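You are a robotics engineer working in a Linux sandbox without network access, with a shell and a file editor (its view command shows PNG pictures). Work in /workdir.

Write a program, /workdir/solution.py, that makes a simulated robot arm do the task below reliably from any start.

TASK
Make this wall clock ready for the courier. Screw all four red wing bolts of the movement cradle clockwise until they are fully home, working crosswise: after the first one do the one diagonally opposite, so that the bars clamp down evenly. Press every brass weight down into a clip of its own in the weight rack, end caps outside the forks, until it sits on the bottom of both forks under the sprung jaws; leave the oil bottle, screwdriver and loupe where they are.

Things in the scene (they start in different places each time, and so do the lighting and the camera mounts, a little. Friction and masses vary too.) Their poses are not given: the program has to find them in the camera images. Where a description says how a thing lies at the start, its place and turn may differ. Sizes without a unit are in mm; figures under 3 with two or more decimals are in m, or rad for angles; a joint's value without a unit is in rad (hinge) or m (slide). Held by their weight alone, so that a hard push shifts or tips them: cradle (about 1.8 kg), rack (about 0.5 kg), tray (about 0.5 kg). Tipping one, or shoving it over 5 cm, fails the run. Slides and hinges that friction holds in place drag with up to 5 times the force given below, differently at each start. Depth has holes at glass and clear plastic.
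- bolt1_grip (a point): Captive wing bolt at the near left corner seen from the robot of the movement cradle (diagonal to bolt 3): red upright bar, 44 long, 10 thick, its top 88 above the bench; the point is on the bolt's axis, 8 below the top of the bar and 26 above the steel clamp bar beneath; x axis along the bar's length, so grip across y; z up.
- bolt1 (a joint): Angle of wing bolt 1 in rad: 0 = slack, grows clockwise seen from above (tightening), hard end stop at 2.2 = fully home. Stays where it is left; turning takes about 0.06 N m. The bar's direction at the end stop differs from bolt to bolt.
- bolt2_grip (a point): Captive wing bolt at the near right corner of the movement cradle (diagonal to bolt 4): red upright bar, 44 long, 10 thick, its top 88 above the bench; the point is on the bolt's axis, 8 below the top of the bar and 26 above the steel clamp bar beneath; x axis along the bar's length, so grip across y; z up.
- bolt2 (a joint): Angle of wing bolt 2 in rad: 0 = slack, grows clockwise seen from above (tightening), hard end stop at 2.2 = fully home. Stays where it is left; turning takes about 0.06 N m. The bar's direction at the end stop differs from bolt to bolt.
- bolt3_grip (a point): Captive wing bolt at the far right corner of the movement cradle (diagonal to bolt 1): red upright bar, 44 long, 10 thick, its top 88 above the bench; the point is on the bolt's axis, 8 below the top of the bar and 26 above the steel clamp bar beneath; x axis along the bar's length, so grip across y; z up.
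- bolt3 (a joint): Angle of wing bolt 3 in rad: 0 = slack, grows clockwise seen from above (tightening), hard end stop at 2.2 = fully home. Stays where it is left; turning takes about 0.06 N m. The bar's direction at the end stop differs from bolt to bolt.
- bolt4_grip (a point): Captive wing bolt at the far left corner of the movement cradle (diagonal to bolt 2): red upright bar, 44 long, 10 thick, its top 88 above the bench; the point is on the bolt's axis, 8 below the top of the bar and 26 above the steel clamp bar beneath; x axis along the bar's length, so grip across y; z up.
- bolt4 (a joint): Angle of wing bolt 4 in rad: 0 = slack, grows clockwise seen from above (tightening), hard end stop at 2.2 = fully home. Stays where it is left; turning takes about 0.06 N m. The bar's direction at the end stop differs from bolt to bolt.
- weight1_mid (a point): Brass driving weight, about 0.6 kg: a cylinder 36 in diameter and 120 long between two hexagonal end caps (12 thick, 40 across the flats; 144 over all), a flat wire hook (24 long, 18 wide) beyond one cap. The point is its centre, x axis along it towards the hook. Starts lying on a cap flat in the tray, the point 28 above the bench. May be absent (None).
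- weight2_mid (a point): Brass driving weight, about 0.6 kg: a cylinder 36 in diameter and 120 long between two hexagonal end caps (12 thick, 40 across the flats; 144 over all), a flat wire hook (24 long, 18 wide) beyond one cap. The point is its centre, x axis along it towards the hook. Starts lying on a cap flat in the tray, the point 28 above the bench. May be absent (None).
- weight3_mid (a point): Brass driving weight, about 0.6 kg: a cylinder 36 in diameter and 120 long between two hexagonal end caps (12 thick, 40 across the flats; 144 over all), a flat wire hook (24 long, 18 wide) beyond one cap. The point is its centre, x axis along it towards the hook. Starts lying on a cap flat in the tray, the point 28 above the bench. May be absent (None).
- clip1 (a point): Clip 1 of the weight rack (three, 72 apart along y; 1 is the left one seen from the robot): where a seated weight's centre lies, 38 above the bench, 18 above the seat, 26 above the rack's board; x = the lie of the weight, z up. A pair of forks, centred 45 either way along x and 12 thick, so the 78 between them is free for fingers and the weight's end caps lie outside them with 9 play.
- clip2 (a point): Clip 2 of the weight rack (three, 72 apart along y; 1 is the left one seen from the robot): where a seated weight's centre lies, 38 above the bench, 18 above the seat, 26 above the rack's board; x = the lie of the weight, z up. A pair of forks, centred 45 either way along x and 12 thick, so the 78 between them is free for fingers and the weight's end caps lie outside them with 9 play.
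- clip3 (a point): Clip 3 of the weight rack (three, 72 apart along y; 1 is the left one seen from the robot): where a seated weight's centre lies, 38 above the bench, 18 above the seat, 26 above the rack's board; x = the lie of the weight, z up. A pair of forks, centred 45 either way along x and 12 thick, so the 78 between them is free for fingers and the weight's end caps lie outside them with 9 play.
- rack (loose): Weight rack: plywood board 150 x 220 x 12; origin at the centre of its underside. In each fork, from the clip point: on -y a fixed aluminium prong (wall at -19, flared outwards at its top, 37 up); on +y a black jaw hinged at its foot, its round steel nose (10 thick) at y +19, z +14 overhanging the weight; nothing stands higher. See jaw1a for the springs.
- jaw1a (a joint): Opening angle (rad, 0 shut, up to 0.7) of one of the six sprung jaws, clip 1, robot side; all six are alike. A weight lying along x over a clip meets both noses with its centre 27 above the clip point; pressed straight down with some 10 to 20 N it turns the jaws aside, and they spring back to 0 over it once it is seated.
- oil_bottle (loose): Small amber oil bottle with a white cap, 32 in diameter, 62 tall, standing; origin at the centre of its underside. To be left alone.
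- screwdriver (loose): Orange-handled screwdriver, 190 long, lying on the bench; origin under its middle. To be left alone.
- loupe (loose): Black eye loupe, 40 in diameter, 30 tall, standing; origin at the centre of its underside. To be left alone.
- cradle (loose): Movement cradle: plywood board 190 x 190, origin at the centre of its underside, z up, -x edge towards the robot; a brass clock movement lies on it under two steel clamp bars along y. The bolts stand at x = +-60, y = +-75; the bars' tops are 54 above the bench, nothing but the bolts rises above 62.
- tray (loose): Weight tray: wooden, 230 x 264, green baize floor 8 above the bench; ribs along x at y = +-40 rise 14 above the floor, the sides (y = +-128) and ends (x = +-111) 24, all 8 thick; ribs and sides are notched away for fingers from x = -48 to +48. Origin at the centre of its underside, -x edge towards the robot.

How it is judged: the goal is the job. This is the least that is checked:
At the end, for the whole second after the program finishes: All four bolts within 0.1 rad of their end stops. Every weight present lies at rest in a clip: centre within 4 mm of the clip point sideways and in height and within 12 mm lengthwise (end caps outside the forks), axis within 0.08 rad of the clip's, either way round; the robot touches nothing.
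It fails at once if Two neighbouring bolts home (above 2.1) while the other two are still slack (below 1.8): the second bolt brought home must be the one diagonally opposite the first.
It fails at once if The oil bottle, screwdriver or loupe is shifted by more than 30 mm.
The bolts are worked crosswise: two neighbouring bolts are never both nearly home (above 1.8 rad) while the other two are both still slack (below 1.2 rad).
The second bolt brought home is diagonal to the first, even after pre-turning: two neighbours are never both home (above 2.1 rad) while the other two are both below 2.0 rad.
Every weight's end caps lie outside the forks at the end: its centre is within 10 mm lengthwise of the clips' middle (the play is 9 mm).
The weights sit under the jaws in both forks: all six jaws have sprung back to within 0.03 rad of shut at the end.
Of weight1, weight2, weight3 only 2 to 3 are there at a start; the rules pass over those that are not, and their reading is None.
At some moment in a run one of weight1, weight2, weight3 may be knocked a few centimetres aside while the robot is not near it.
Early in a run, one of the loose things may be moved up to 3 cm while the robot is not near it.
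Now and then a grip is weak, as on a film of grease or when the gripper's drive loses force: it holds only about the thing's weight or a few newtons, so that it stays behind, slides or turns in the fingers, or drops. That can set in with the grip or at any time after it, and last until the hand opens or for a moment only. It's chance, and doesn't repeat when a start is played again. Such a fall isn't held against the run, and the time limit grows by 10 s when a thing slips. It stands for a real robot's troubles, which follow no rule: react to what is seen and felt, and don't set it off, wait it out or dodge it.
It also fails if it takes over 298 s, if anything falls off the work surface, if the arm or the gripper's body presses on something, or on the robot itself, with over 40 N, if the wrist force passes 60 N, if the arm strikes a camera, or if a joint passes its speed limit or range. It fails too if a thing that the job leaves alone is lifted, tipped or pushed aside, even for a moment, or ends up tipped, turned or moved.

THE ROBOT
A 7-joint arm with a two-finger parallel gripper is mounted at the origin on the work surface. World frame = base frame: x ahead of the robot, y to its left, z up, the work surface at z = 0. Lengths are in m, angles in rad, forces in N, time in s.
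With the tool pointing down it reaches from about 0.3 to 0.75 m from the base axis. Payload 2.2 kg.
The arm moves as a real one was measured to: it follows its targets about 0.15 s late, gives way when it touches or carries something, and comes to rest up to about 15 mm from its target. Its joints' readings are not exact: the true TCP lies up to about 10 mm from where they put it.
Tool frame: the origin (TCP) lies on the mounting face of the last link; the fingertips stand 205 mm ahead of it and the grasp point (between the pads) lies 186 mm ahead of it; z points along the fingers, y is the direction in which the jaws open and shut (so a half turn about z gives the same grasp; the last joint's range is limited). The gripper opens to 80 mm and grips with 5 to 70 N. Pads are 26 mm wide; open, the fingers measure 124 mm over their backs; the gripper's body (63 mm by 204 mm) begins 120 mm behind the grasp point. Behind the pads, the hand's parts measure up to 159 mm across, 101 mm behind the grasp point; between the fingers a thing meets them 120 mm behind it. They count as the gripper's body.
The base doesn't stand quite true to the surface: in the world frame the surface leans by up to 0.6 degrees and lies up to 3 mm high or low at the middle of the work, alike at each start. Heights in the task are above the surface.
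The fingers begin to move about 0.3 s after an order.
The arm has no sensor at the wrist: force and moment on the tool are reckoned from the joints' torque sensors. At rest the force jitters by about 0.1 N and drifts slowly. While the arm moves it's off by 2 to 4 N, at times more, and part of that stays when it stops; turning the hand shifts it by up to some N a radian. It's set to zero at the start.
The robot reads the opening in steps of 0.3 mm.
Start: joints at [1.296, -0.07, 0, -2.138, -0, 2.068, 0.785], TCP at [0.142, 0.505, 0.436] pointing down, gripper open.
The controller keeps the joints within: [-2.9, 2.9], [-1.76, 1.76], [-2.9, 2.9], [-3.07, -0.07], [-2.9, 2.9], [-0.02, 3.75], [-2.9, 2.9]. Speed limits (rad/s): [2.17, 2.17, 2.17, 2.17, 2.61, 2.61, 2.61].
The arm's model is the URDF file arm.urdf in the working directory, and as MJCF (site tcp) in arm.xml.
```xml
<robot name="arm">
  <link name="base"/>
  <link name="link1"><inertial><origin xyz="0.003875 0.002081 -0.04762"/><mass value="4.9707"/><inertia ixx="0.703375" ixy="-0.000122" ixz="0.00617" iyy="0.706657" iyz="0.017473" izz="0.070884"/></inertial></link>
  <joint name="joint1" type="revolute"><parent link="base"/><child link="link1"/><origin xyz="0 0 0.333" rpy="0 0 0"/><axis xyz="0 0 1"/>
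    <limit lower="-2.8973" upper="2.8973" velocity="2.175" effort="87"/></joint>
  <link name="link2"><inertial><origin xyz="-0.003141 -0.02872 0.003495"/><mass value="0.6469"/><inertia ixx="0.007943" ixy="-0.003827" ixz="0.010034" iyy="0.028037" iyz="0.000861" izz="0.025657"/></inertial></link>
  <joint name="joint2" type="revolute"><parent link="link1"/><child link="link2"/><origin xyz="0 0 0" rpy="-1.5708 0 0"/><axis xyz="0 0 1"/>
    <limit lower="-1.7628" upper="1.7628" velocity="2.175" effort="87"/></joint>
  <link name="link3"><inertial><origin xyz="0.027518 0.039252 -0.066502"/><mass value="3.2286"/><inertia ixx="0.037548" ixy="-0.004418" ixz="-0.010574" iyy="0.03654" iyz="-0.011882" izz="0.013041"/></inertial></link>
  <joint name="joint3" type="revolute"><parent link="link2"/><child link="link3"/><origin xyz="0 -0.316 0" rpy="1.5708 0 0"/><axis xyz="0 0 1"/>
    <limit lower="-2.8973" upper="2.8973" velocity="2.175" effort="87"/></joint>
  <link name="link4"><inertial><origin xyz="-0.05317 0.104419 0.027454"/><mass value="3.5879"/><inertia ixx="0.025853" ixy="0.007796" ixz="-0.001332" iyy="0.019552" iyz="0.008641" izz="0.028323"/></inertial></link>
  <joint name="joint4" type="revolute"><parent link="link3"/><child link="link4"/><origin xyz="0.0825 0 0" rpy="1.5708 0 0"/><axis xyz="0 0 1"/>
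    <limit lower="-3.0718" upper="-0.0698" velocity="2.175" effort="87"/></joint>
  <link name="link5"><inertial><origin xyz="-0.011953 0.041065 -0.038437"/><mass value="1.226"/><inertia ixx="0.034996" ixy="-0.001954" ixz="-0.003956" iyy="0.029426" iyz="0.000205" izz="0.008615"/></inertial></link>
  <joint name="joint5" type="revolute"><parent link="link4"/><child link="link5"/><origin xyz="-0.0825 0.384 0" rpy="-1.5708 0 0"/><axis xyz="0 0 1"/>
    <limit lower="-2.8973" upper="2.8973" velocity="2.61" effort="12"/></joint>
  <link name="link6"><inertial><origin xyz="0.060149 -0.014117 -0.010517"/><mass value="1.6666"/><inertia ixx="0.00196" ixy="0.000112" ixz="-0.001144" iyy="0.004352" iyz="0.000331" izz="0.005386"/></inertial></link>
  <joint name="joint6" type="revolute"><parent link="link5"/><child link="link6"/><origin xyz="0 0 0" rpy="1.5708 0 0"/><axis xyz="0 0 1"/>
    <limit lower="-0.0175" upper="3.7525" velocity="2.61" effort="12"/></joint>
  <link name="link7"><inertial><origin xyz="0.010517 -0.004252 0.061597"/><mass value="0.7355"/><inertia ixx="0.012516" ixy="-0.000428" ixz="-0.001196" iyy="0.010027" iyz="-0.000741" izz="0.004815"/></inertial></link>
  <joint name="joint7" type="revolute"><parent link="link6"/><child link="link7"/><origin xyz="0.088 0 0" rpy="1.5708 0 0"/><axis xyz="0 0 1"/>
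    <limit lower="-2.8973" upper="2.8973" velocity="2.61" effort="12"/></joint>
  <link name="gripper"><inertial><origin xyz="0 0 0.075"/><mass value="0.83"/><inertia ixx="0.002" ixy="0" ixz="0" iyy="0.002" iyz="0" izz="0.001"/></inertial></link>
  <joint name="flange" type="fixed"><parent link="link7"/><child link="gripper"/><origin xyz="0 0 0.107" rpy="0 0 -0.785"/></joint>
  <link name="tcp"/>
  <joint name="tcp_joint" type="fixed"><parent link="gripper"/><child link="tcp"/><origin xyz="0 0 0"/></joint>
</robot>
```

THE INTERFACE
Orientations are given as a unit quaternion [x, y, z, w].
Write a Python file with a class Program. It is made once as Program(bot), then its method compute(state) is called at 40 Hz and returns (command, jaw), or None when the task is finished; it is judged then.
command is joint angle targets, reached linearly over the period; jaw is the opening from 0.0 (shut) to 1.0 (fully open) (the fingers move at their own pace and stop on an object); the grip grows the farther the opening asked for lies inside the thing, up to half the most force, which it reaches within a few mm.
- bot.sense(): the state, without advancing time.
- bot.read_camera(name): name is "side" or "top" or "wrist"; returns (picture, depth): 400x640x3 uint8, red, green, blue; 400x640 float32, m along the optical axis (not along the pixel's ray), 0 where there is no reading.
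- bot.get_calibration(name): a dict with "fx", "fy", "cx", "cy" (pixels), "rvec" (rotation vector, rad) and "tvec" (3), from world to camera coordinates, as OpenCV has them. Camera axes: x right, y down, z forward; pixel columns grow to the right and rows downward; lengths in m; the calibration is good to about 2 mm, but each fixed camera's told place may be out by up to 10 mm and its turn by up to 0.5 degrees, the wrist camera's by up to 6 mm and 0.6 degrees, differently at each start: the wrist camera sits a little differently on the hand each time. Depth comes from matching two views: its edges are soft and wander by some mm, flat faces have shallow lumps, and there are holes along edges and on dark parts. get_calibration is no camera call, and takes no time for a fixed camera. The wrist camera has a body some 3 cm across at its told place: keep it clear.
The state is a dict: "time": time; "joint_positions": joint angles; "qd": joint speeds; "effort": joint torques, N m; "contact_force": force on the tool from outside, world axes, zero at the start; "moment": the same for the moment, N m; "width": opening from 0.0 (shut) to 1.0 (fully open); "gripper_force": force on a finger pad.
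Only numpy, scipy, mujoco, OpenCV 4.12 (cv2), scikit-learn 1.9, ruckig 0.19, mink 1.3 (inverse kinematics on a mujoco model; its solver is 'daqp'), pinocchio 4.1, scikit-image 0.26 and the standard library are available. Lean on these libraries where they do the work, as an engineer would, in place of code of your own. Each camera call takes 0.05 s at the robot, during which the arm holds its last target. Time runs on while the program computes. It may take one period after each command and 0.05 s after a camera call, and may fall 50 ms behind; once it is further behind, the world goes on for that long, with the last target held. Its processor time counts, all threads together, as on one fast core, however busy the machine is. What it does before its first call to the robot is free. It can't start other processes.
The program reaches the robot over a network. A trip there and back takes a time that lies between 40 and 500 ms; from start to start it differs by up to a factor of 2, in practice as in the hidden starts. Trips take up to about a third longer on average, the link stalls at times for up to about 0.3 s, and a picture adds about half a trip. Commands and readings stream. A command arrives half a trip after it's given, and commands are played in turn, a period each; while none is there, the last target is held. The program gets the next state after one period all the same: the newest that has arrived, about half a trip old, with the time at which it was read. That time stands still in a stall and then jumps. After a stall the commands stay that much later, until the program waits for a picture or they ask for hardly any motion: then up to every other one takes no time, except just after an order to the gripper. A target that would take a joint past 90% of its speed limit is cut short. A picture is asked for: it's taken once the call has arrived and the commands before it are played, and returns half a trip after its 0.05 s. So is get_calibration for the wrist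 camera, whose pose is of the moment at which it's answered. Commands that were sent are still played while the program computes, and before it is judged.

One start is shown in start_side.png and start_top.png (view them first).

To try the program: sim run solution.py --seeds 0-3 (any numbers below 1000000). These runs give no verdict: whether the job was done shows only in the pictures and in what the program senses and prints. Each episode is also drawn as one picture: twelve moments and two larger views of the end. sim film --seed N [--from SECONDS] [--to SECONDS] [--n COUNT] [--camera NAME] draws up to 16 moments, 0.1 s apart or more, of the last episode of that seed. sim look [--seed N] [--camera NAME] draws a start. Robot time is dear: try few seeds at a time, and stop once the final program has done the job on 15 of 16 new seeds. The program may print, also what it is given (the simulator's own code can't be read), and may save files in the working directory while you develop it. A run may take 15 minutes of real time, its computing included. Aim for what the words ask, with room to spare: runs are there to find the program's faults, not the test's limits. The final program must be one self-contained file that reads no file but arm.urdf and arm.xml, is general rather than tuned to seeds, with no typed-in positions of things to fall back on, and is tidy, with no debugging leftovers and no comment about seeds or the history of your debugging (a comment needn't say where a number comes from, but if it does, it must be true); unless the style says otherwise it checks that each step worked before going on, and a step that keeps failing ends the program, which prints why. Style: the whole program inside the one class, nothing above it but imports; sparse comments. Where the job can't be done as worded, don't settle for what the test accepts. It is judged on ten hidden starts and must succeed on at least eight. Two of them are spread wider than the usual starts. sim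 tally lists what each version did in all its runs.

View /workdir/start_side.png

View /workdir/start_top.png

```bash
cd /workdir; ls -la; cat arm.xml; sim --help; nproc; python -V
```

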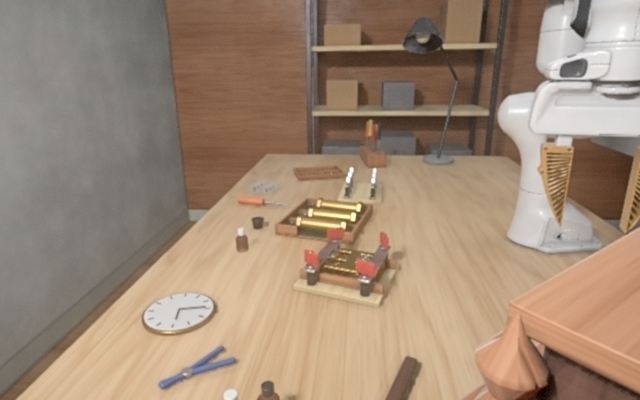

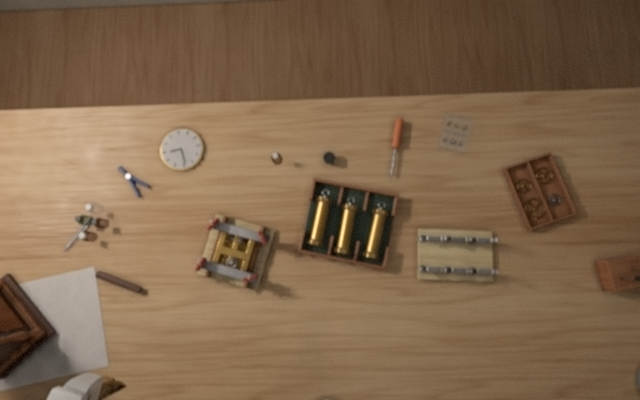

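```text
total 628
drwxr-xr-x  3 agent agent   4096 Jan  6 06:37 .
drwxr-xr-x 23 root  root    4096 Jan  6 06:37 ..
-rw-r--r--  1 agent agent   3563 Jan  1  1970 arm.urdf
-rw-r--r--  1 agent agent   2535 Jan  1  1970 arm.xml
drwxr-xr-x  2 agent agent   4096 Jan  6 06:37 pics
-rw-r--r--  1 agent agent 316851 Jan  1  1970 start_side.png
-rw-r--r--  1 agent agent 302970 Jan  1  1970 start_top.png
<mujoco model="arm">
  <compiler angle="radian" eulerseq="XYZ"/>
  <worldbody>
    <body name="link1" pos="0 0 0.333" euler="0 0 0">
      <joint name="joint1" axis="0 0 1" range="-2.8973 2.8973" armature="0.135"/>
      <inertial pos="0.003875 0.002081 -0.04762" mass="4.9707" fullinertia="0.703375 0.706657 0.070884 -0.000122 0.00617 0.017473"/>
      <body name="link2" pos="0 0 0" euler="-1.5708 0 0">
        <joint name="joint2" axis="0 0 1" range="-1.7628 1.7628" armature="0.271"/>
        <inertial pos="-0.003141 -0.02872 0.003495" mass="0.6469" fullinertia="0.007943 0.028037 0.025657 -0.003827 0.010034 0.000861"/>
        <body name="link3" pos="0 -0.316 0" euler="1.5708 0 0">
          <joint name="joint3" axis="0 0 1" range="-2.8973 2.8973" armature="0.0984"/>
          <inertial pos="0.027518 0.039252 -0.066502" mass="3.2286" fullinertia="0.037548 0.03654 0.013041 -0.004418 -0.010574 -0.011882"/>
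          <body name="link4" pos="0.0825 0 0" euler="1.5708 0 0">
            <joint name="joint4" axis="0 0 1" range="-3.0718 -0.0698" armature="0.0771"/>
            <inertial pos="-0.05317 0.104419 0.027454" mass="3.5879" fullinertia="0.025853 0.019552 0.028323 0.007796 -0.001332 0.008641"/>
            <body name="link5" pos="-0.0825 0.384 0" euler="-1.5708 0 0">
              <joint name="joint5" axis="0 0 1" range="-2.8973 2.8973" armature="0.0378"/>
              <inertial pos="-0.011953 0.041065 -0.038437" mass="1.226" fullinertia="0.034996 0.029426 0.008615 -0.001954 -0.003956 0.000205"/>
              <body name="link6" pos="0 0 0" euler="1.5708 0 0">
                <joint name="joint6" axis="0 0 1" range="-0.0175 3.7525" armature="0.0402"/>
                <inertial pos="0.060149 -0.014117 -0.010517" mass="1.6666" fullinertia="0.00196 0.004352 0.005386 0.000112 -0.001144 0.000331"/>
                <body name="link7" pos="0.088 0 0" euler="1.5708 0 0">
                  <joint name="joint7" axis="0 0 1" range="-2.8973 2.8973" armature="0.0228"/>
                  <inertial pos="0.010517 -0.004252 0.061597" mass="0.7355" fullinertia="0.012516 0.010027 0.004815 -0.000428 -0.001196 -0.000741"/>
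                  <body name="gripper" pos="0 0 0.107" euler="0 0 -0.785">
                    <inertial pos="0 0 0.075" mass="0.83" diaginertia="0.002 0.002 0.001"/>
                    <site name="tcp" pos="0 0 0"/>
                  </body>
                </body>
              </body>
            </body>
          </body>
        </body>
      </body>
    </body>
  </worldbody>
</mujoco>usage: sim [-h] {run,look,film,tally} ...

positional arguments:
  {run,look,film,tally}

options:
  -h, --help            show this help message and exit
4
Python 3.13.15
```

```bash
cd /workdir; sim run --help; sim look --help; sim film --help; sim tally --help; for s in 1 2 3 4 5 6; do sim look --seed $s --camera top; done; ls pics
```

```text
usage: sim run [-h] [--seeds SEEDS] [--film] program

positional arguments:
  program

options:
  -h, --help     show this help message and exit
  --seeds SEEDS
  --film
usage: sim look [-h] [--seed SEED] [--camera CAMERA]

options:
  -h, --help       show this help message and exit
  --seed SEED
  --camera CAMERA
usage: sim film [-h] [--seed SEED] [--from START] [--to STOP] [--n N]
                [--camera CAMERA]

options:
  -h, --help       show this help message and exit
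  --seed SEED
  --from START
  --to STOP
  --n N
  --camera CAMERA
usage: sim tally [-h] [program]

positional arguments:
  program

options:
  -h, --help  show this help message and exit
picture: /workdir/pics/look_1.png
picture: /workdir/pics/look_2.png
picture: /workdir/pics/look_3.png
picture: /workdir/pics/look_4.png
picture: /workdir/pics/look_5.png
picture: /workdir/pics/look_6.png
look_1.png
look_2.png
look_3.png
look_4.png
look_5.png
look_6.png
```

```bash
cd /workdir; python -c "
import cv2,numpy as np
im=[cv2.imread(f'pics/look_{i}.png') for i in range(1,7)]
print(im[0].shape)
cv2.imwrite('pics/m.png',np.vstack([np.hstack(im[i:i+2]) for i in (0,2,4)]))"
```

View /workdir/pics/m.png

```text
(400, 640, 3)
```

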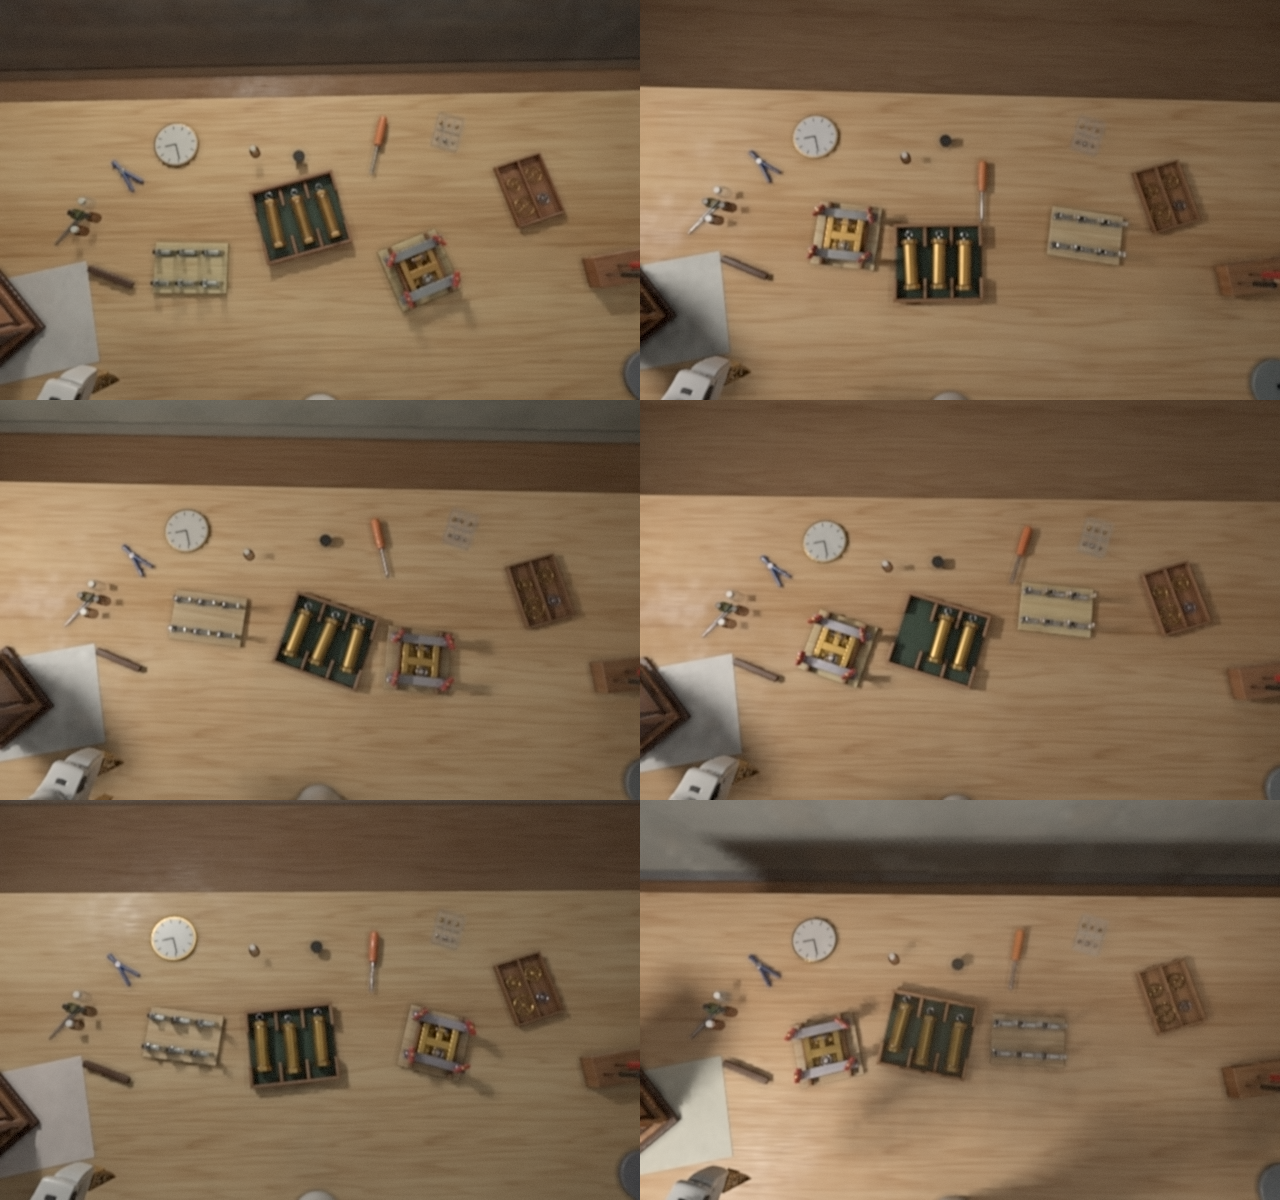

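```bash
cd /workdir; mkdir -p dev data; cat > dev/explore.py <<'E'
import numpy as np, mujoco, pickle, time, os
from scipy.spatial.transform import Rotation as Rot
class Program:
    def __init__(s, bot):
        s.bot=bot
        s.m=mujoco.MjModel.from_xml_path('arm.xml'); s.d=mujoco.MjData(s.m)
        s.st=bot.sense(); s.q=np.array(s.st['joint_positions']); s.g=s.main(); s.log=[]; s.shots=[]; s.jaw=1.
    def fk(s,q):
        s.d.qpos[:]=q; mujoco.mj_kinematics(s.m,s.d); mujoco.mj_comPos(s.m,s.d)
        return s.d.site_xpos[0].copy(), s.d.site_xmat[0].reshape(3,3).copy()
    def ik(s,p,R,q):
        q=q.copy(); J=np.zeros((6,7))
        for i in range(100):
            p0,R0=s.fk(q); e=np.r_[p-p0,Rot.from_matrix(R@R0.T).as_rotvec()]
            if np.abs(e).max()<1e-6: break
            mujoco.mj_jacSite(s.m,s.d,J[:3],J[3:],0)
            Jj=J.copy(); Jj[:,2]=0
            q+=np.clip(np.linalg.lstsq(Jj,e,rcond=1e-4)[0],-.3,.3)
        return q
    def go(s,p,yaw,T):
        R=Rot.from_euler('z',yaw).as_matrix()@np.diag([1,-1,-1.])
        q1=s.ik(np.array(p),R,s.q); q0=s.q.copy(); n=int(T*40)
        for i in range(n):
            u=(i+1)/n; s.q=q0+(q1-q0)*(10*u**3-15*u**4+6*u**5); yield
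        for i in range(50): yield
    def shot(s,c):
        t=s.bot.sense()['time']
        im,d=s.bot.read_camera(c); t1=s.bot.sense()['time'];cal=s.bot.get_calibration(c); st=s.bot.sense()
        s.shots.append(dict(c=c,im=im,d=d,cal=cal,st=st,q=s.q.copy()))
        print(c,t,t1,st['time'],cal)
    def main(s):
        print(s.st, s.fk(s.q))
        for c in ('top','side','wrist'): s.shot(c)
        for p,y,T in (([.45,.3,.45],0,2.5),([.45,0,.45],0,1.5),([.45,-.3,.45],0,1.5),([.5,-.3,.34],0,1.5),([.5,-.3,.34],-1.5,2),([.5,0,.34],0,2),([.5,.3,.34],0,2),([.5,.3,.34],1.5,2)):
            yield from s.go(p,y,T); s.shot('wrist'); s.shot('side'); s.shot('top')
            print(p,s.fk(s.st['joint_positions'])[0]-p,s.st['contact_force'],s.st['moment'])
        s.jaw=0.
        for i in range(80): yield
        s.shot('wrist')
        s.jaw=.5
        for i in range(60): yield
        s.shot('wrist')
        pickle.dump((s.shots,s.log),open(f'data/ex_{int(time.time()*1000)}.pk','wb'))
    def compute(s,st):
        s.st=st
        try: next(s.g)
        except StopIteration: return None
        s.log.append((st,s.q.copy(),s.jaw))
        return s.q.copy(), s.jaw
E
time sim run dev/explore.py --seeds 0-1; ls data
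```

```text
seed 0: ran (35.53 s, 0.05 s of it while the program computed)
  peaks (forces smoothed over 0.04 s; joint_speed as a share of its limit): {'wrist_N': 2.17, 'joint_speed': 0.53}
  printed:
    {'time': 0.0, 'joint_positions': array([ 1.29599581e+00, -6.68183786e-02,  7.82802984e-06, -2.13760384e+00,
           -1.12857694e-06,  2.06804192e+00,  7.85007580e-01]), 'qd': array([-0.0008604 , -0.00041908, -0.00087247, -0.00031055,  0.00016493,
            0.00205286,  0.00017323]), 'effort': array([ -0.12026965, -28.45502438,  -0.0827539 ,  23.13812566,
             0.55571678,   2.50248376,  -0.07556787]), 'contact_force': array([0., 0., 0.]), 'moment': array([-0.00159525, -0.00103186, -0.0023995 ]), 'gripper_force': 0.0, 'width': 1.0009316770186336} (array([0.14258206, 0.50575453, 0.43486747]), array([[ 2.71352699e-01,  9.62479688e-01, -7.50047984e-04],
           [ 9.62476070e-01, -2.71353735e-01, -2.63902708e-03],
           [-2.74353829e-03, -5.79611485e-06, -9.99996236e-01]]))
    top 0.0 0.1333 0.1333 {'fx': 425.5204657973893, 'fy': 425.5204657973893, 'cx': 321.57446843628946, 'cy': 203.99322979899785, 'rvec': array([ 2.13985292, -2.16011953,  0.16926468]), 'tvec': array([-0.01716907,  0.62315735,  1.2083387 ])}
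    side 0.1333 0.2667 0.2667 {'fx': 424.924128772454, 'fy': 424.924128772454, 'cx': 312.3056684330823, 'cy': 200.27642291049779, 'rvec': array([ 0.18824614, -2.47808909,  1.82632134]), 'tvec': array([0.60946978, 0.11027064, 1.15175565])}
    wrist 0.2667 0.4417 0.5167 {'fx': 289.5656949963938, 'fy': 289.5656949963938, 'cx': 314.93933218744945, 'cy': 197.3731867671347, 'rvec': array([-2.8459735 ,  0.39476753,  0.05438215]), 'tvec': array([-0.010424  ,  0.4708131 ,  0.56081368])}
    wrist 4.2667 4.4417 4.525 {'fx': 289.5656949963938, 'fy': 289.5656949963938, 'cx': 314.93933218744945, 'cy': 197.3731867671347, 'rvec': array([-2.12073346,  2.06562034,  0.27255148]), 'tvec': array([0.28164357, 0.41278933, 0.54265595])}
    side 4.525 4.675 4.675 {'fx': 424.924128772454, 'fy': 424.924128772454, 'cx': 312.3056684330823, 'cy': 200.27642291049779, 'rvec': array([ 0.18824614, -2.47808909,  1.82632134]), 'tvec': array([0.60946978, 0.11027064, 1.15175565])}
    top 4.675 4.8333 4.8333 {'fx': 425.5204657973893, 'fy': 425.5204657973893, 'cx': 321.57446843628946, 'cy': 203.99322979899785, 'rvec': array([ 2.13985292, -2.16011953,  0.16926468]), 'tvec': array([-0.01716907,  0.62315735,  1.2083387 ])}
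    [0.45, 0.3, 0.45] [-0.00202281 -0.00200177 -0.00329226] [ 4.73965509 -4.83323689 -0.75197109] [-0.81471502 -0.74367824 -0.29817824]
    wrist 7.5833 7.75 7.825 {'fx': 289.5656949963938, 'fy': 289.5656949963938, 'cx': 314.93933218744945, 'cy': 197.3731867671347, 'rvec': array([-2.06313439,  2.08769033,  0.29634408]), 'tvec': array([-0.00280979,  0.3946001 ,  0.5564231 ])}
    side 7.825 7.9917 7.9917 {'fx': 424.924128772454, 'fy': 424.924128772454, 'cx': 312.3056684330823, 'cy': 200.27642291049779, 'rvec': array([ 0.18824614, -2.47808909,  1.82632134]), 'tvec': array([0.60946978, 0.11027064, 1.15175565])}
    top 7.9917 8.1667 8.1667 {'fx': 425.5204657973893, 'fy': 425.5204657973893, 'cx': 321.57446843628946, 'cy': 203.99322979899785, 'rvec': array([ 2.13985292, -2.16011953,  0.16926468]), 'tvec': array([-0.01716907,  0.62315735,  1.2083387 ])}
    [0.45, 0, 0.45] [ 0.00407442  0.00063126 -0.00216541] [ 4.43283177 -4.29699881 -0.36349429] [-0.70543826 -0.72450349 -0.24895441]
    wrist 10.9167 11.075 11.1583 {'fx': 289.5656949963938, 'fy': 289.5656949963938, 'cx': 314.93933218744945, 'cy': 197.3731867671347, 'rvec': array([-2.06599203,  2.09665449,  0.27364004]), 'tvec': array([-0.30399834,  0.40164363,  0.54968098])}
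    side 11.1583 11.3167 11.3167 {'fx': 424.924128772454, 'fy': 424.924128772454, 'cx': 312.3056684330823, 'cy': 200.27642291049779, 'rvec': array([ 0.18824614, -2.47808909,  1.82632134]), 'tvec': array([0.60946978, 0.11027064, 1.15175565])}
    top 11.3167 11.4667 11.4667 {'fx': 425.5204657973893, 'fy': 425.5204657973893, 'cx': 321.57446843628946, 'cy': 203.99322979899785, 'rvec': array([ 2.13985292, -2.16011953,  0.16926468]), 'tvec': array([-0.01716907,  0.62315735,  1.2083387 ])}
    [0.45, -0.3, 0.45] [-0.00219036  0.00173531 -0.00279176] [ 4.21306803 -5.97184357  0.37361628] [-0.9516913  -0.66593188 -0.2894549 ]
    wrist 14.2167 14.3833 14.4583 {'fx': 289.5656949963938, 'fy': 289.5656949963938, 'cx': 314.93933218744945, 'cy': 197.3731867671347, 'rvec': array([-2.0988099 ,  2.04952882,  0.29338284]), 'tvec': array([-0.3207718 ,  0.45750537,  0.46255049])}
    side 14.4583 14.6083 14.6083 {'fx': 424.924128772454, 'fy': 424.924128772454, 'cx': 312.3056684330823, 'cy': 200.27642291049779, 'rvec': array([ 0.18824614, -2.47808909,  1.82632134]), 'tvec': array([0.60946978, 0.11027064, 1.15175565])}
    top 14.6083 14.7667 14.7667 {'fx': 425.5204657973893, 'fy': 425.5204657973893, 'cx': 321.57446843628946, 'cy': 203.99322979899785, 'rvec': array([ 2.13985292, -2.16011953,  0.16926468]), 'tvec': array([-0.01716907,  0.62315735,  1.2083387 ])}
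    [0.5, -0.3, 0.34] [-0.00423662 -0.00070989 -0.00176141] [ 3.73847478 -5.7032887   0.01193496] [-0.93148495 -0.61940146 -0.24850887]
    wrist 18.0167 18.1667 18.2583 {'fx': 289.5656949963938, 'fy': 289.5656949963938, 'cx': 314.93933218744945, 'cy': 197.3731867671347, 'rvec': array([-0.14283699,  3.08754002,  0.42611394]), 'tvec': array([0.45161234, 0.32027358, 0.42453224])}
    side 18.2583 18.375 18.375 {'fx': 424.924128772454, 'fy': 424.924128772454, 'cx': 312.3056684330823, 'cy': 200.27642291049779, 'rvec': array([ 0.18824614, -2.47808909,  1.82632134]), 'tvec': array([0.60946978, 0.11027064, 1.15175565])}
    top 18.375 18.6083 18.6083 {'fx': 425.5204657973893, 'fy': 425.5204657973893, 'cx': 321.57446843628946, 'cy': 203.99322979899785, 'rvec': array([ 2.13985292, -2.16011953,  0.16926468]), 'tvec': array([-0.01716907,  0.62315735,  1.2083387 ])}
    [0.5, -0.3, 0.34] [-0.00401859 -0.00035039 -0.00176696] [ -0.7089838  -12.42243212  -0.67852582] [-2.05352286  0.03869397 -0.55440945]
    wrist 21.8583 22.0333 22.1083 {'fx': 289.5656949963938, 'fy': 289.5656949963938, 'cx': 314.93933218744945, 'cy': 197.3731867671347, 'rvec': array([-2.04994279,  2.08112805,  0.30605864]), 'tvec': array([-0.00334057,  0.46677328,  0.46878575])}
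    side 22.1083 22.3917 22.3917 {'fx': 424.924128772454, 'fy': 424.924128772454, 'cx': 312.3056684330823, 'cy': 200.27642291049779, 'rvec': array([ 0.18824614, -2.47808909,  1.82632134]), 'tvec': array([0.60946978, 0.11027064, 1.15175565])}
    top 22.3917 22.55 22.55 {'fx': 425.5204657973893, 'fy': 425.5204657973893, 'cx': 321.57446843628946, 'cy': 203.99322979899785, 'rvec': array([ 2.13985292, -2.16011953,  0.16926468]), 'tvec': array([-0.01716907,  0.62315735,  1.2083387 ])}
    [0.5, 0, 0.34] [ 0.00437172  0.00011397 -0.00346052] [ 4.4344972  -5.26698904 -0.47856529] [-0.83082531 -0.77451103 -0.24970026]
    wrist 25.8 25.9583 26.0333 {'fx': 289.5656949963938, 'fy': 289.5656949963938, 'cx': 314.93933218744945, 'cy': 197.3731867671347, 'rvec': array([-2.11770185,  2.06797683,  0.27261509]), 'tvec': array([0.28005139, 0.4869085 , 0.44900043])}
    side 26.0333 26.1833 26.1833 {'fx': 424.924128772454, 'fy': 424.924128772454, 'cx': 312.3056684330823, 'cy': 200.27642291049779, 'rvec': array([ 0.18824614, -2.47808909,  1.82632134]), 'tvec': array([0.60946978, 0.11027064, 1.15175565])}
    top 26.1833 26.3417 26.3417 {'fx': 425.5204657973893, 'fy': 425.5204657973893, 'cx': 321.57446843628946, 'cy': 203.99322979899785, 'rvec': array([ 2.13985292, -2.16011953,  0.16926468]), 'tvec': array([-0.01716907,  0.62315735,  1.2083387 ])}
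    [0.5, 0.3, 0.34] [-0.00237491 -0.00196077 -0.00272024] [ 4.24093418 -5.23835529 -0.82224522] [-0.87385371 -0.68236766 -0.27823348]
    wrist 29.575 29.7667 29.8417 {'fx': 289.5656949963938, 'fy': 289.5656949963938, 'cx': 314.93933218744945, 'cy': 197.3731867671347, 'rvec': array([-2.88485268,  0.12743018, -0.00864266]), 'tvec': array([-0.48700354,  0.32701899,  0.40545635])}
    side 29.8417 30.0 30.0 {'fx': 424.924128772454, 'fy': 424.924128772454, 'cx': 312.3056684330823, 'cy': 200.27642291049779, 'rvec': array([ 0.18824614, -2.47808909,  1.82632134]), 'tvec': array([0.60946978, 0.11027064, 1.15175565])}
    top 30.0 30.1417 30.1417 {'fx': 425.5204657973893, 'fy': 425.5204657973893, 'cx': 321.57446843628946, 'cy': 203.99322979899785, 'rvec': array([ 2.13985292, -2.16011953,  0.16926468]), 'tvec': array([-0.01716907,  0.62315735,  1.2083387 ])}
    [0.5, 0.3, 0.34] [-0.00227911 -0.00189144 -0.00254465] [-1.14312283  1.21231699 -0.498803  ] [ 0.151939    0.18461762 -0.03746384]
    wrist 32.1417 32.325 32.4 {'fx': 289.5656949963938, 'fy': 289.5656949963938, 'cx': 314.93933218744945, 'cy': 197.3731867671347, 'rvec': array([-2.88485323,  0.12742107, -0.00864406]), 'tvec': array([-0.4870057 ,  0.32701628,  0.4054556 ])}
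    wrist 33.9 34.075 34.1417 {'fx': 289.5656949963938, 'fy': 289.5656949963938, 'cx': 314.93933218744945, 'cy': 197.3731867671347, 'rvec': array([-2.88485321,  0.12741767, -0.0086448 ]), 'tvec': array([-0.48700668,  0.32701502,  0.40545526])}
seed 1: ran (35.7 s, 0.06 s of it while the program computed)
  peaks (forces smoothed over 0.04 s; joint_speed as a share of its limit): {'wrist_N': 1.58, 'joint_speed': 0.53}
  printed:
    {'time': 0.0, 'joint_positions': array([ 1.29600072e+00, -6.68138776e-02,  9.78712172e-07, -2.13760872e+00,
            2.58819827e-07,  2.06805491e+00,  7.84997872e-01]), 'qd': array([-0.00075352, -0.00014763,  0.00052207,  0.00032178,  0.00025668,
            0.00149804,  0.00038264]), 'effort': array([ -0.11012474, -28.37953663,  -0.04646417,  23.22798541,
             0.62296033,   2.53147635,  -0.0767498 ]), 'contact_force': array([0., 0., 0.]), 'moment': array([ 0.00236785, -0.00541754,  0.00160283]), 'gripper_force': 0.0, 'width': 1.0009316770186336} (array([0.14258322, 0.50575501, 0.43486398]), array([[ 2.71345845e-01,  9.62481620e-01, -7.50689716e-04],
           [ 9.62478013e-01, -2.71346883e-01, -2.63510473e-03],
           [-2.73993718e-03, -7.49762823e-06, -9.99996246e-01]]))
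    top 0.0 0.1167 0.1167 {'fx': 425.5204657973893, 'fy': 425.5204657973893, 'cx': 321.57446843628946, 'cy': 203.99322979899785, 'rvec': array([ 2.12088338, -2.16305874,  0.16998328]), 'tvec': array([0.00926158, 0.61383671, 1.22427794])}
    side 0.1167 0.2917 0.2917 {'fx': 424.924128772454, 'fy': 424.924128772454, 'cx': 312.3056684330823, 'cy': 200.27642291049779, 'rvec': array([ 0.12745805, -2.47065599,  1.80422232]), 'tvec': array([0.60944401, 0.08557282, 1.17317408])}
    wrist 0.2917 0.4667 0.55 {'fx': 289.5656949963938, 'fy': 289.5656949963938, 'cx': 314.93933218744945, 'cy': 197.3731867671347, 'rvec': array([-2.84597343,  0.39476765,  0.05438196]), 'tvec': array([-0.01042379,  0.47081421,  0.56080943])}
    wrist 4.2833 4.4833 4.5667 {'fx': 289.5656949963938, 'fy': 289.5656949963938, 'cx': 314.93933218744945, 'cy': 197.3731867671347, 'rvec': array([-2.12072361,  2.06563081,  0.27254804]), 'tvec': array([0.28163624, 0.41279461, 0.54265292])}
    side 4.5667 4.75 4.75 {'fx': 424.924128772454, 'fy': 424.924128772454, 'cx': 312.3056684330823, 'cy': 200.27642291049779, 'rvec': array([ 0.12745805, -2.47065599,  1.80422232]), 'tvec': array([0.60944401, 0.08557282, 1.17317408])}
    top 4.75 4.9167 4.9167 {'fx': 425.5204657973893, 'fy': 425.5204657973893, 'cx': 321.57446843628946, 'cy': 203.99322979899785, 'rvec': array([ 2.12088338, -2.16305874,  0.16998328]), 'tvec': array([0.00926158, 0.61383671, 1.22427794])}
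    [0.45, 0.3, 0.45] [-0.00201634 -0.00201146 -0.00329182] [-4.98474684  1.81488827 -0.25607149] [0.09671639 0.198646   0.03977799]
    wrist 7.6667 7.85 7.925 {'fx': 289.5656949963938, 'fy': 289.5656949963938, 'cx': 314.93933218744945, 'cy': 197.3731867671347, 'rvec': array([-2.06338208,  2.08731368,  0.29626556]), 'tvec': array([-0.00296614,  0.39462882,  0.55642835])}
    side 7.925 8.1 8.1 {'fx': 424.924128772454, 'fy': 424.924128772454, 'cx': 312.3056684330823, 'cy': 200.27642291049779, 'rvec': array([ 0.12745805, -2.47065599,  1.80422232]), 'tvec': array([0.60944401, 0.08557282, 1.17317408])}
    top 8.1 8.2583 8.2583 {'fx': 425.5204657973893, 'fy': 425.5204657973893, 'cx': 321.57446843628946, 'cy': 203.99322979899785, 'rvec': array([ 2.12088338, -2.16305874,  0.16998328]), 'tvec': array([0.00926158, 0.61383671, 1.22427794])}
    [0.45, 0, 0.45] [ 0.00412     0.00064385 -0.00218086] [-3.19898755  0.99864681  0.33945315] [0.06822501 0.07044174 0.01235337]
    wrist 11.0083 11.1667 11.2417 {'fx': 289.5656949963938, 'fy': 289.5656949963938, 'cx': 314.93933218744945, 'cy': 197.3731867671347, 'rvec': array([-2.06764989,  2.09450367,  0.2737513 ]), 'tvec': array([-0.30487424,  0.4012306 ,  0.54954308])}
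    side 11.2417 11.4083 11.4083 {'fx': 424.924128772454, 'fy': 424.924128772454, 'cx': 312.3056684330823, 'cy': 200.27642291049779, 'rvec': array([ 0.12745805, -2.47065599,  1.80422232]), 'tvec': array([0.60944401, 0.08557282, 1.17317408])}
    top 11.4083 11.575 11.575 {'fx': 425.5204657973893, 'fy': 425.5204657973893, 'cx': 321.57446843628946, 'cy': 203.99322979899785, 'rvec': array([ 2.12088338, -2.16305874,  0.16998328]), 'tvec': array([0.00926158, 0.61383671, 1.22427794])}
    [0.45, -0.3, 0.45] [-0.00195553  0.00164944 -0.00296816] [-4.65816734  0.15101782 -0.24244085] [ 0.05719098  0.17481149 -0.09573902]
    wrist 14.3167 14.4917 14.5667 {'fx': 289.5656949963938, 'fy': 289.5656949963938, 'cx': 314.93933218744945, 'cy': 197.3731867671347, 'rvec': array([-2.098829  ,  2.04952384,  0.29337187]), 'tvec': array([-0.32075554,  0.457501  ,  0.46255205])}
    side 14.5667 14.7417 14.7417 {'fx': 424.924128772454, 'fy': 424.924128772454, 'cx': 312.3056684330823, 'cy': 200.27642291049779, 'rvec': array([ 0.12745805, -2.47065599,  1.80422232]), 'tvec': array([0.60944401, 0.08557282, 1.17317408])}
    top 14.7417 14.9 14.9 {'fx': 425.5204657973893, 'fy': 425.5204657973893, 'cx': 321.57446843628946, 'cy': 203.99322979899785, 'rvec': array([ 2.12088338, -2.16305874,  0.16998328]), 'tvec': array([0.00926158, 0.61383671, 1.22427794])}
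    [0.5, -0.3, 0.34] [-0.00424034 -0.0006927  -0.00174689] [-4.70538588  0.70796269  0.67082822] [ 0.02553554  0.08656995 -0.02629117]
    wrist 18.15 18.3417 18.4167 {'fx': 289.5656949963938, 'fy': 289.5656949963938, 'cx': 314.93933218744945, 'cy': 197.3731867671347, 'rvec': array([-0.14285234,  3.08754995,  0.42611815]), 'tvec': array([0.45160835, 0.32025954, 0.42453112])}
    side 18.4167 18.5833 18.5833 {'fx': 424.924128772454, 'fy': 424.924128772454, 'cx': 312.3056684330823, 'cy': 200.27642291049779, 'rvec': array([ 0.12745805, -2.47065599,  1.80422232]), 'tvec': array([0.60944401, 0.08557282, 1.17317408])}
    top 18.5833 18.75 18.75 {'fx': 425.5204657973893, 'fy': 425.5204657973893, 'cx': 321.57446843628946, 'cy': 203.99322979899785, 'rvec': array([ 2.12088338, -2.16305874,  0.16998328]), 'tvec': array([0.00926158, 0.61383671, 1.22427794])}
    [0.5, -0.3, 0.34] [-0.00402631 -0.00033686 -0.00174699] [-6.03223896  6.63950101  0.44710276] [ 0.21041991  0.09369287 -0.59992514]
    wrist 21.9917 22.1917 22.275 {'fx': 289.5656949963938, 'fy': 289.5656949963938, 'cx': 314.93933218744945, 'cy': 197.3731867671347, 'rvec': array([-2.0499463 ,  2.08112201,  0.30605948]), 'tvec': array([-0.00333769,  0.46677536,  0.46878188])}
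    side 22.275 22.4333 22.4333 {'fx': 424.924128772454, 'fy': 424.924128772454, 'cx': 312.3056684330823, 'cy': 200.27642291049779, 'rvec': array([ 0.12745805, -2.47065599,  1.80422232]), 'tvec': array([0.60944401, 0.08557282, 1.17317408])}
    top 22.4333 22.6 22.6 {'fx': 425.5204657973893, 'fy': 425.5204657973893, 'cx': 321.57446843628946, 'cy': 203.99322979899785, 'rvec': array([ 2.12088338, -2.16305874,  0.16998328]), 'tvec': array([0.00926158, 0.61383671, 1.22427794])}
    [0.5, 0, 0.34] [ 0.00437281  0.00011658 -0.00346446] [-3.9884109  -0.35249925 -0.32503755] [ 0.05949775  0.12620535 -0.1254152 ]
    wrist 25.8417 26.0333 26.1083 {'fx': 289.5656949963938, 'fy': 289.5656949963938, 'cx': 314.93933218744945, 'cy': 197.3731867671347, 'rvec': array([-2.11964652,  2.06610432,  0.27408218]), 'tvec': array([0.27912371, 0.48732899, 0.44913165])}
    side 26.1083 26.2667 26.2667 {'fx': 424.924128772454, 'fy': 424.924128772454, 'cx': 312.3056684330823, 'cy': 200.27642291049779, 'rvec': array([ 0.12745805, -2.47065599,  1.80422232]), 'tvec': array([0.60944401, 0.08557282, 1.17317408])}
    top 26.2667 26.4333 26.4333 {'fx': 425.5204657973893, 'fy': 425.5204657973893, 'cx': 321.57446843628946, 'cy': 203.99322979899785, 'rvec': array([ 2.12088338, -2.16305874,  0.16998328]), 'tvec': array([0.00926158, 0.61383671, 1.22427794])}
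    [0.5, 0.3, 0.34] [-0.00222945 -0.0024005  -0.00266197] [-3.76203675  0.77827358 -0.01668233] [ 0.05966102  0.14126848 -0.01611784]
    wrist 29.6833 29.8667 29.95 {'fx': 289.5656949963938, 'fy': 289.5656949963938, 'cx': 314.93933218744945, 'cy': 197.3731867671347, 'rvec': array([-2.88594756,  0.12691898, -0.00790031]), 'tvec': array([-0.48657863,  0.32750605,  0.4055858 ])}
    side 29.95 30.1083 30.1083 {'fx': 424.924128772454, 'fy': 424.924128772454, 'cx': 312.3056684330823, 'cy': 200.27642291049779, 'rvec': array([ 0.12745805, -2.47065599,  1.80422232]), 'tvec': array([0.60944401, 0.08557282, 1.17317408])}
    top 30.1083 30.2833 30.2833 {'fx': 425.5204657973893, 'fy': 425.5204657973893, 'cx': 321.57446843628946, 'cy': 203.99322979899785, 'rvec': array([ 2.12088338, -2.16305874,  0.16998328]), 'tvec': array([0.00926158, 0.61383671, 1.22427794])}
    [0.5, 0.3, 0.34] [-0.00258257 -0.00156183 -0.00246972] [ 1.54456618  1.22705078 -1.35260196] [-0.12607652  0.02253385 -0.08281952]
    wrist 32.2833 32.475 32.55 {'fx': 289.5656949963938, 'fy': 289.5656949963938, 'cx': 314.93933218744945, 'cy': 197.3731867671347, 'rvec': array([-2.88594788,  0.12691021, -0.00790176]), 'tvec': array([-0.48658085,  0.32750324,  0.40558504])}
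    wrist 34.05 34.2333 34.3083 {'fx': 289.5656949963938, 'fy': 289.5656949963938, 'cx': 314.93933218744945, 'cy': 197.3731867671347, 'rvec': array([-2.88594815,  0.12690731, -0.00790204]), 'tvec': array([-0.48658141,  0.3275025 ,  0.40558485])}
seed 0 drawn, picture: /workdir/pics/film_2_0.png
seed 1 drawn, picture: /workdir/pics/film_2_1.png
2 run
ex_1799217678385.pk
ex_1799217685496.pk

real	2m5.674s
user	0m0.069s
sys	0m0.046s
```

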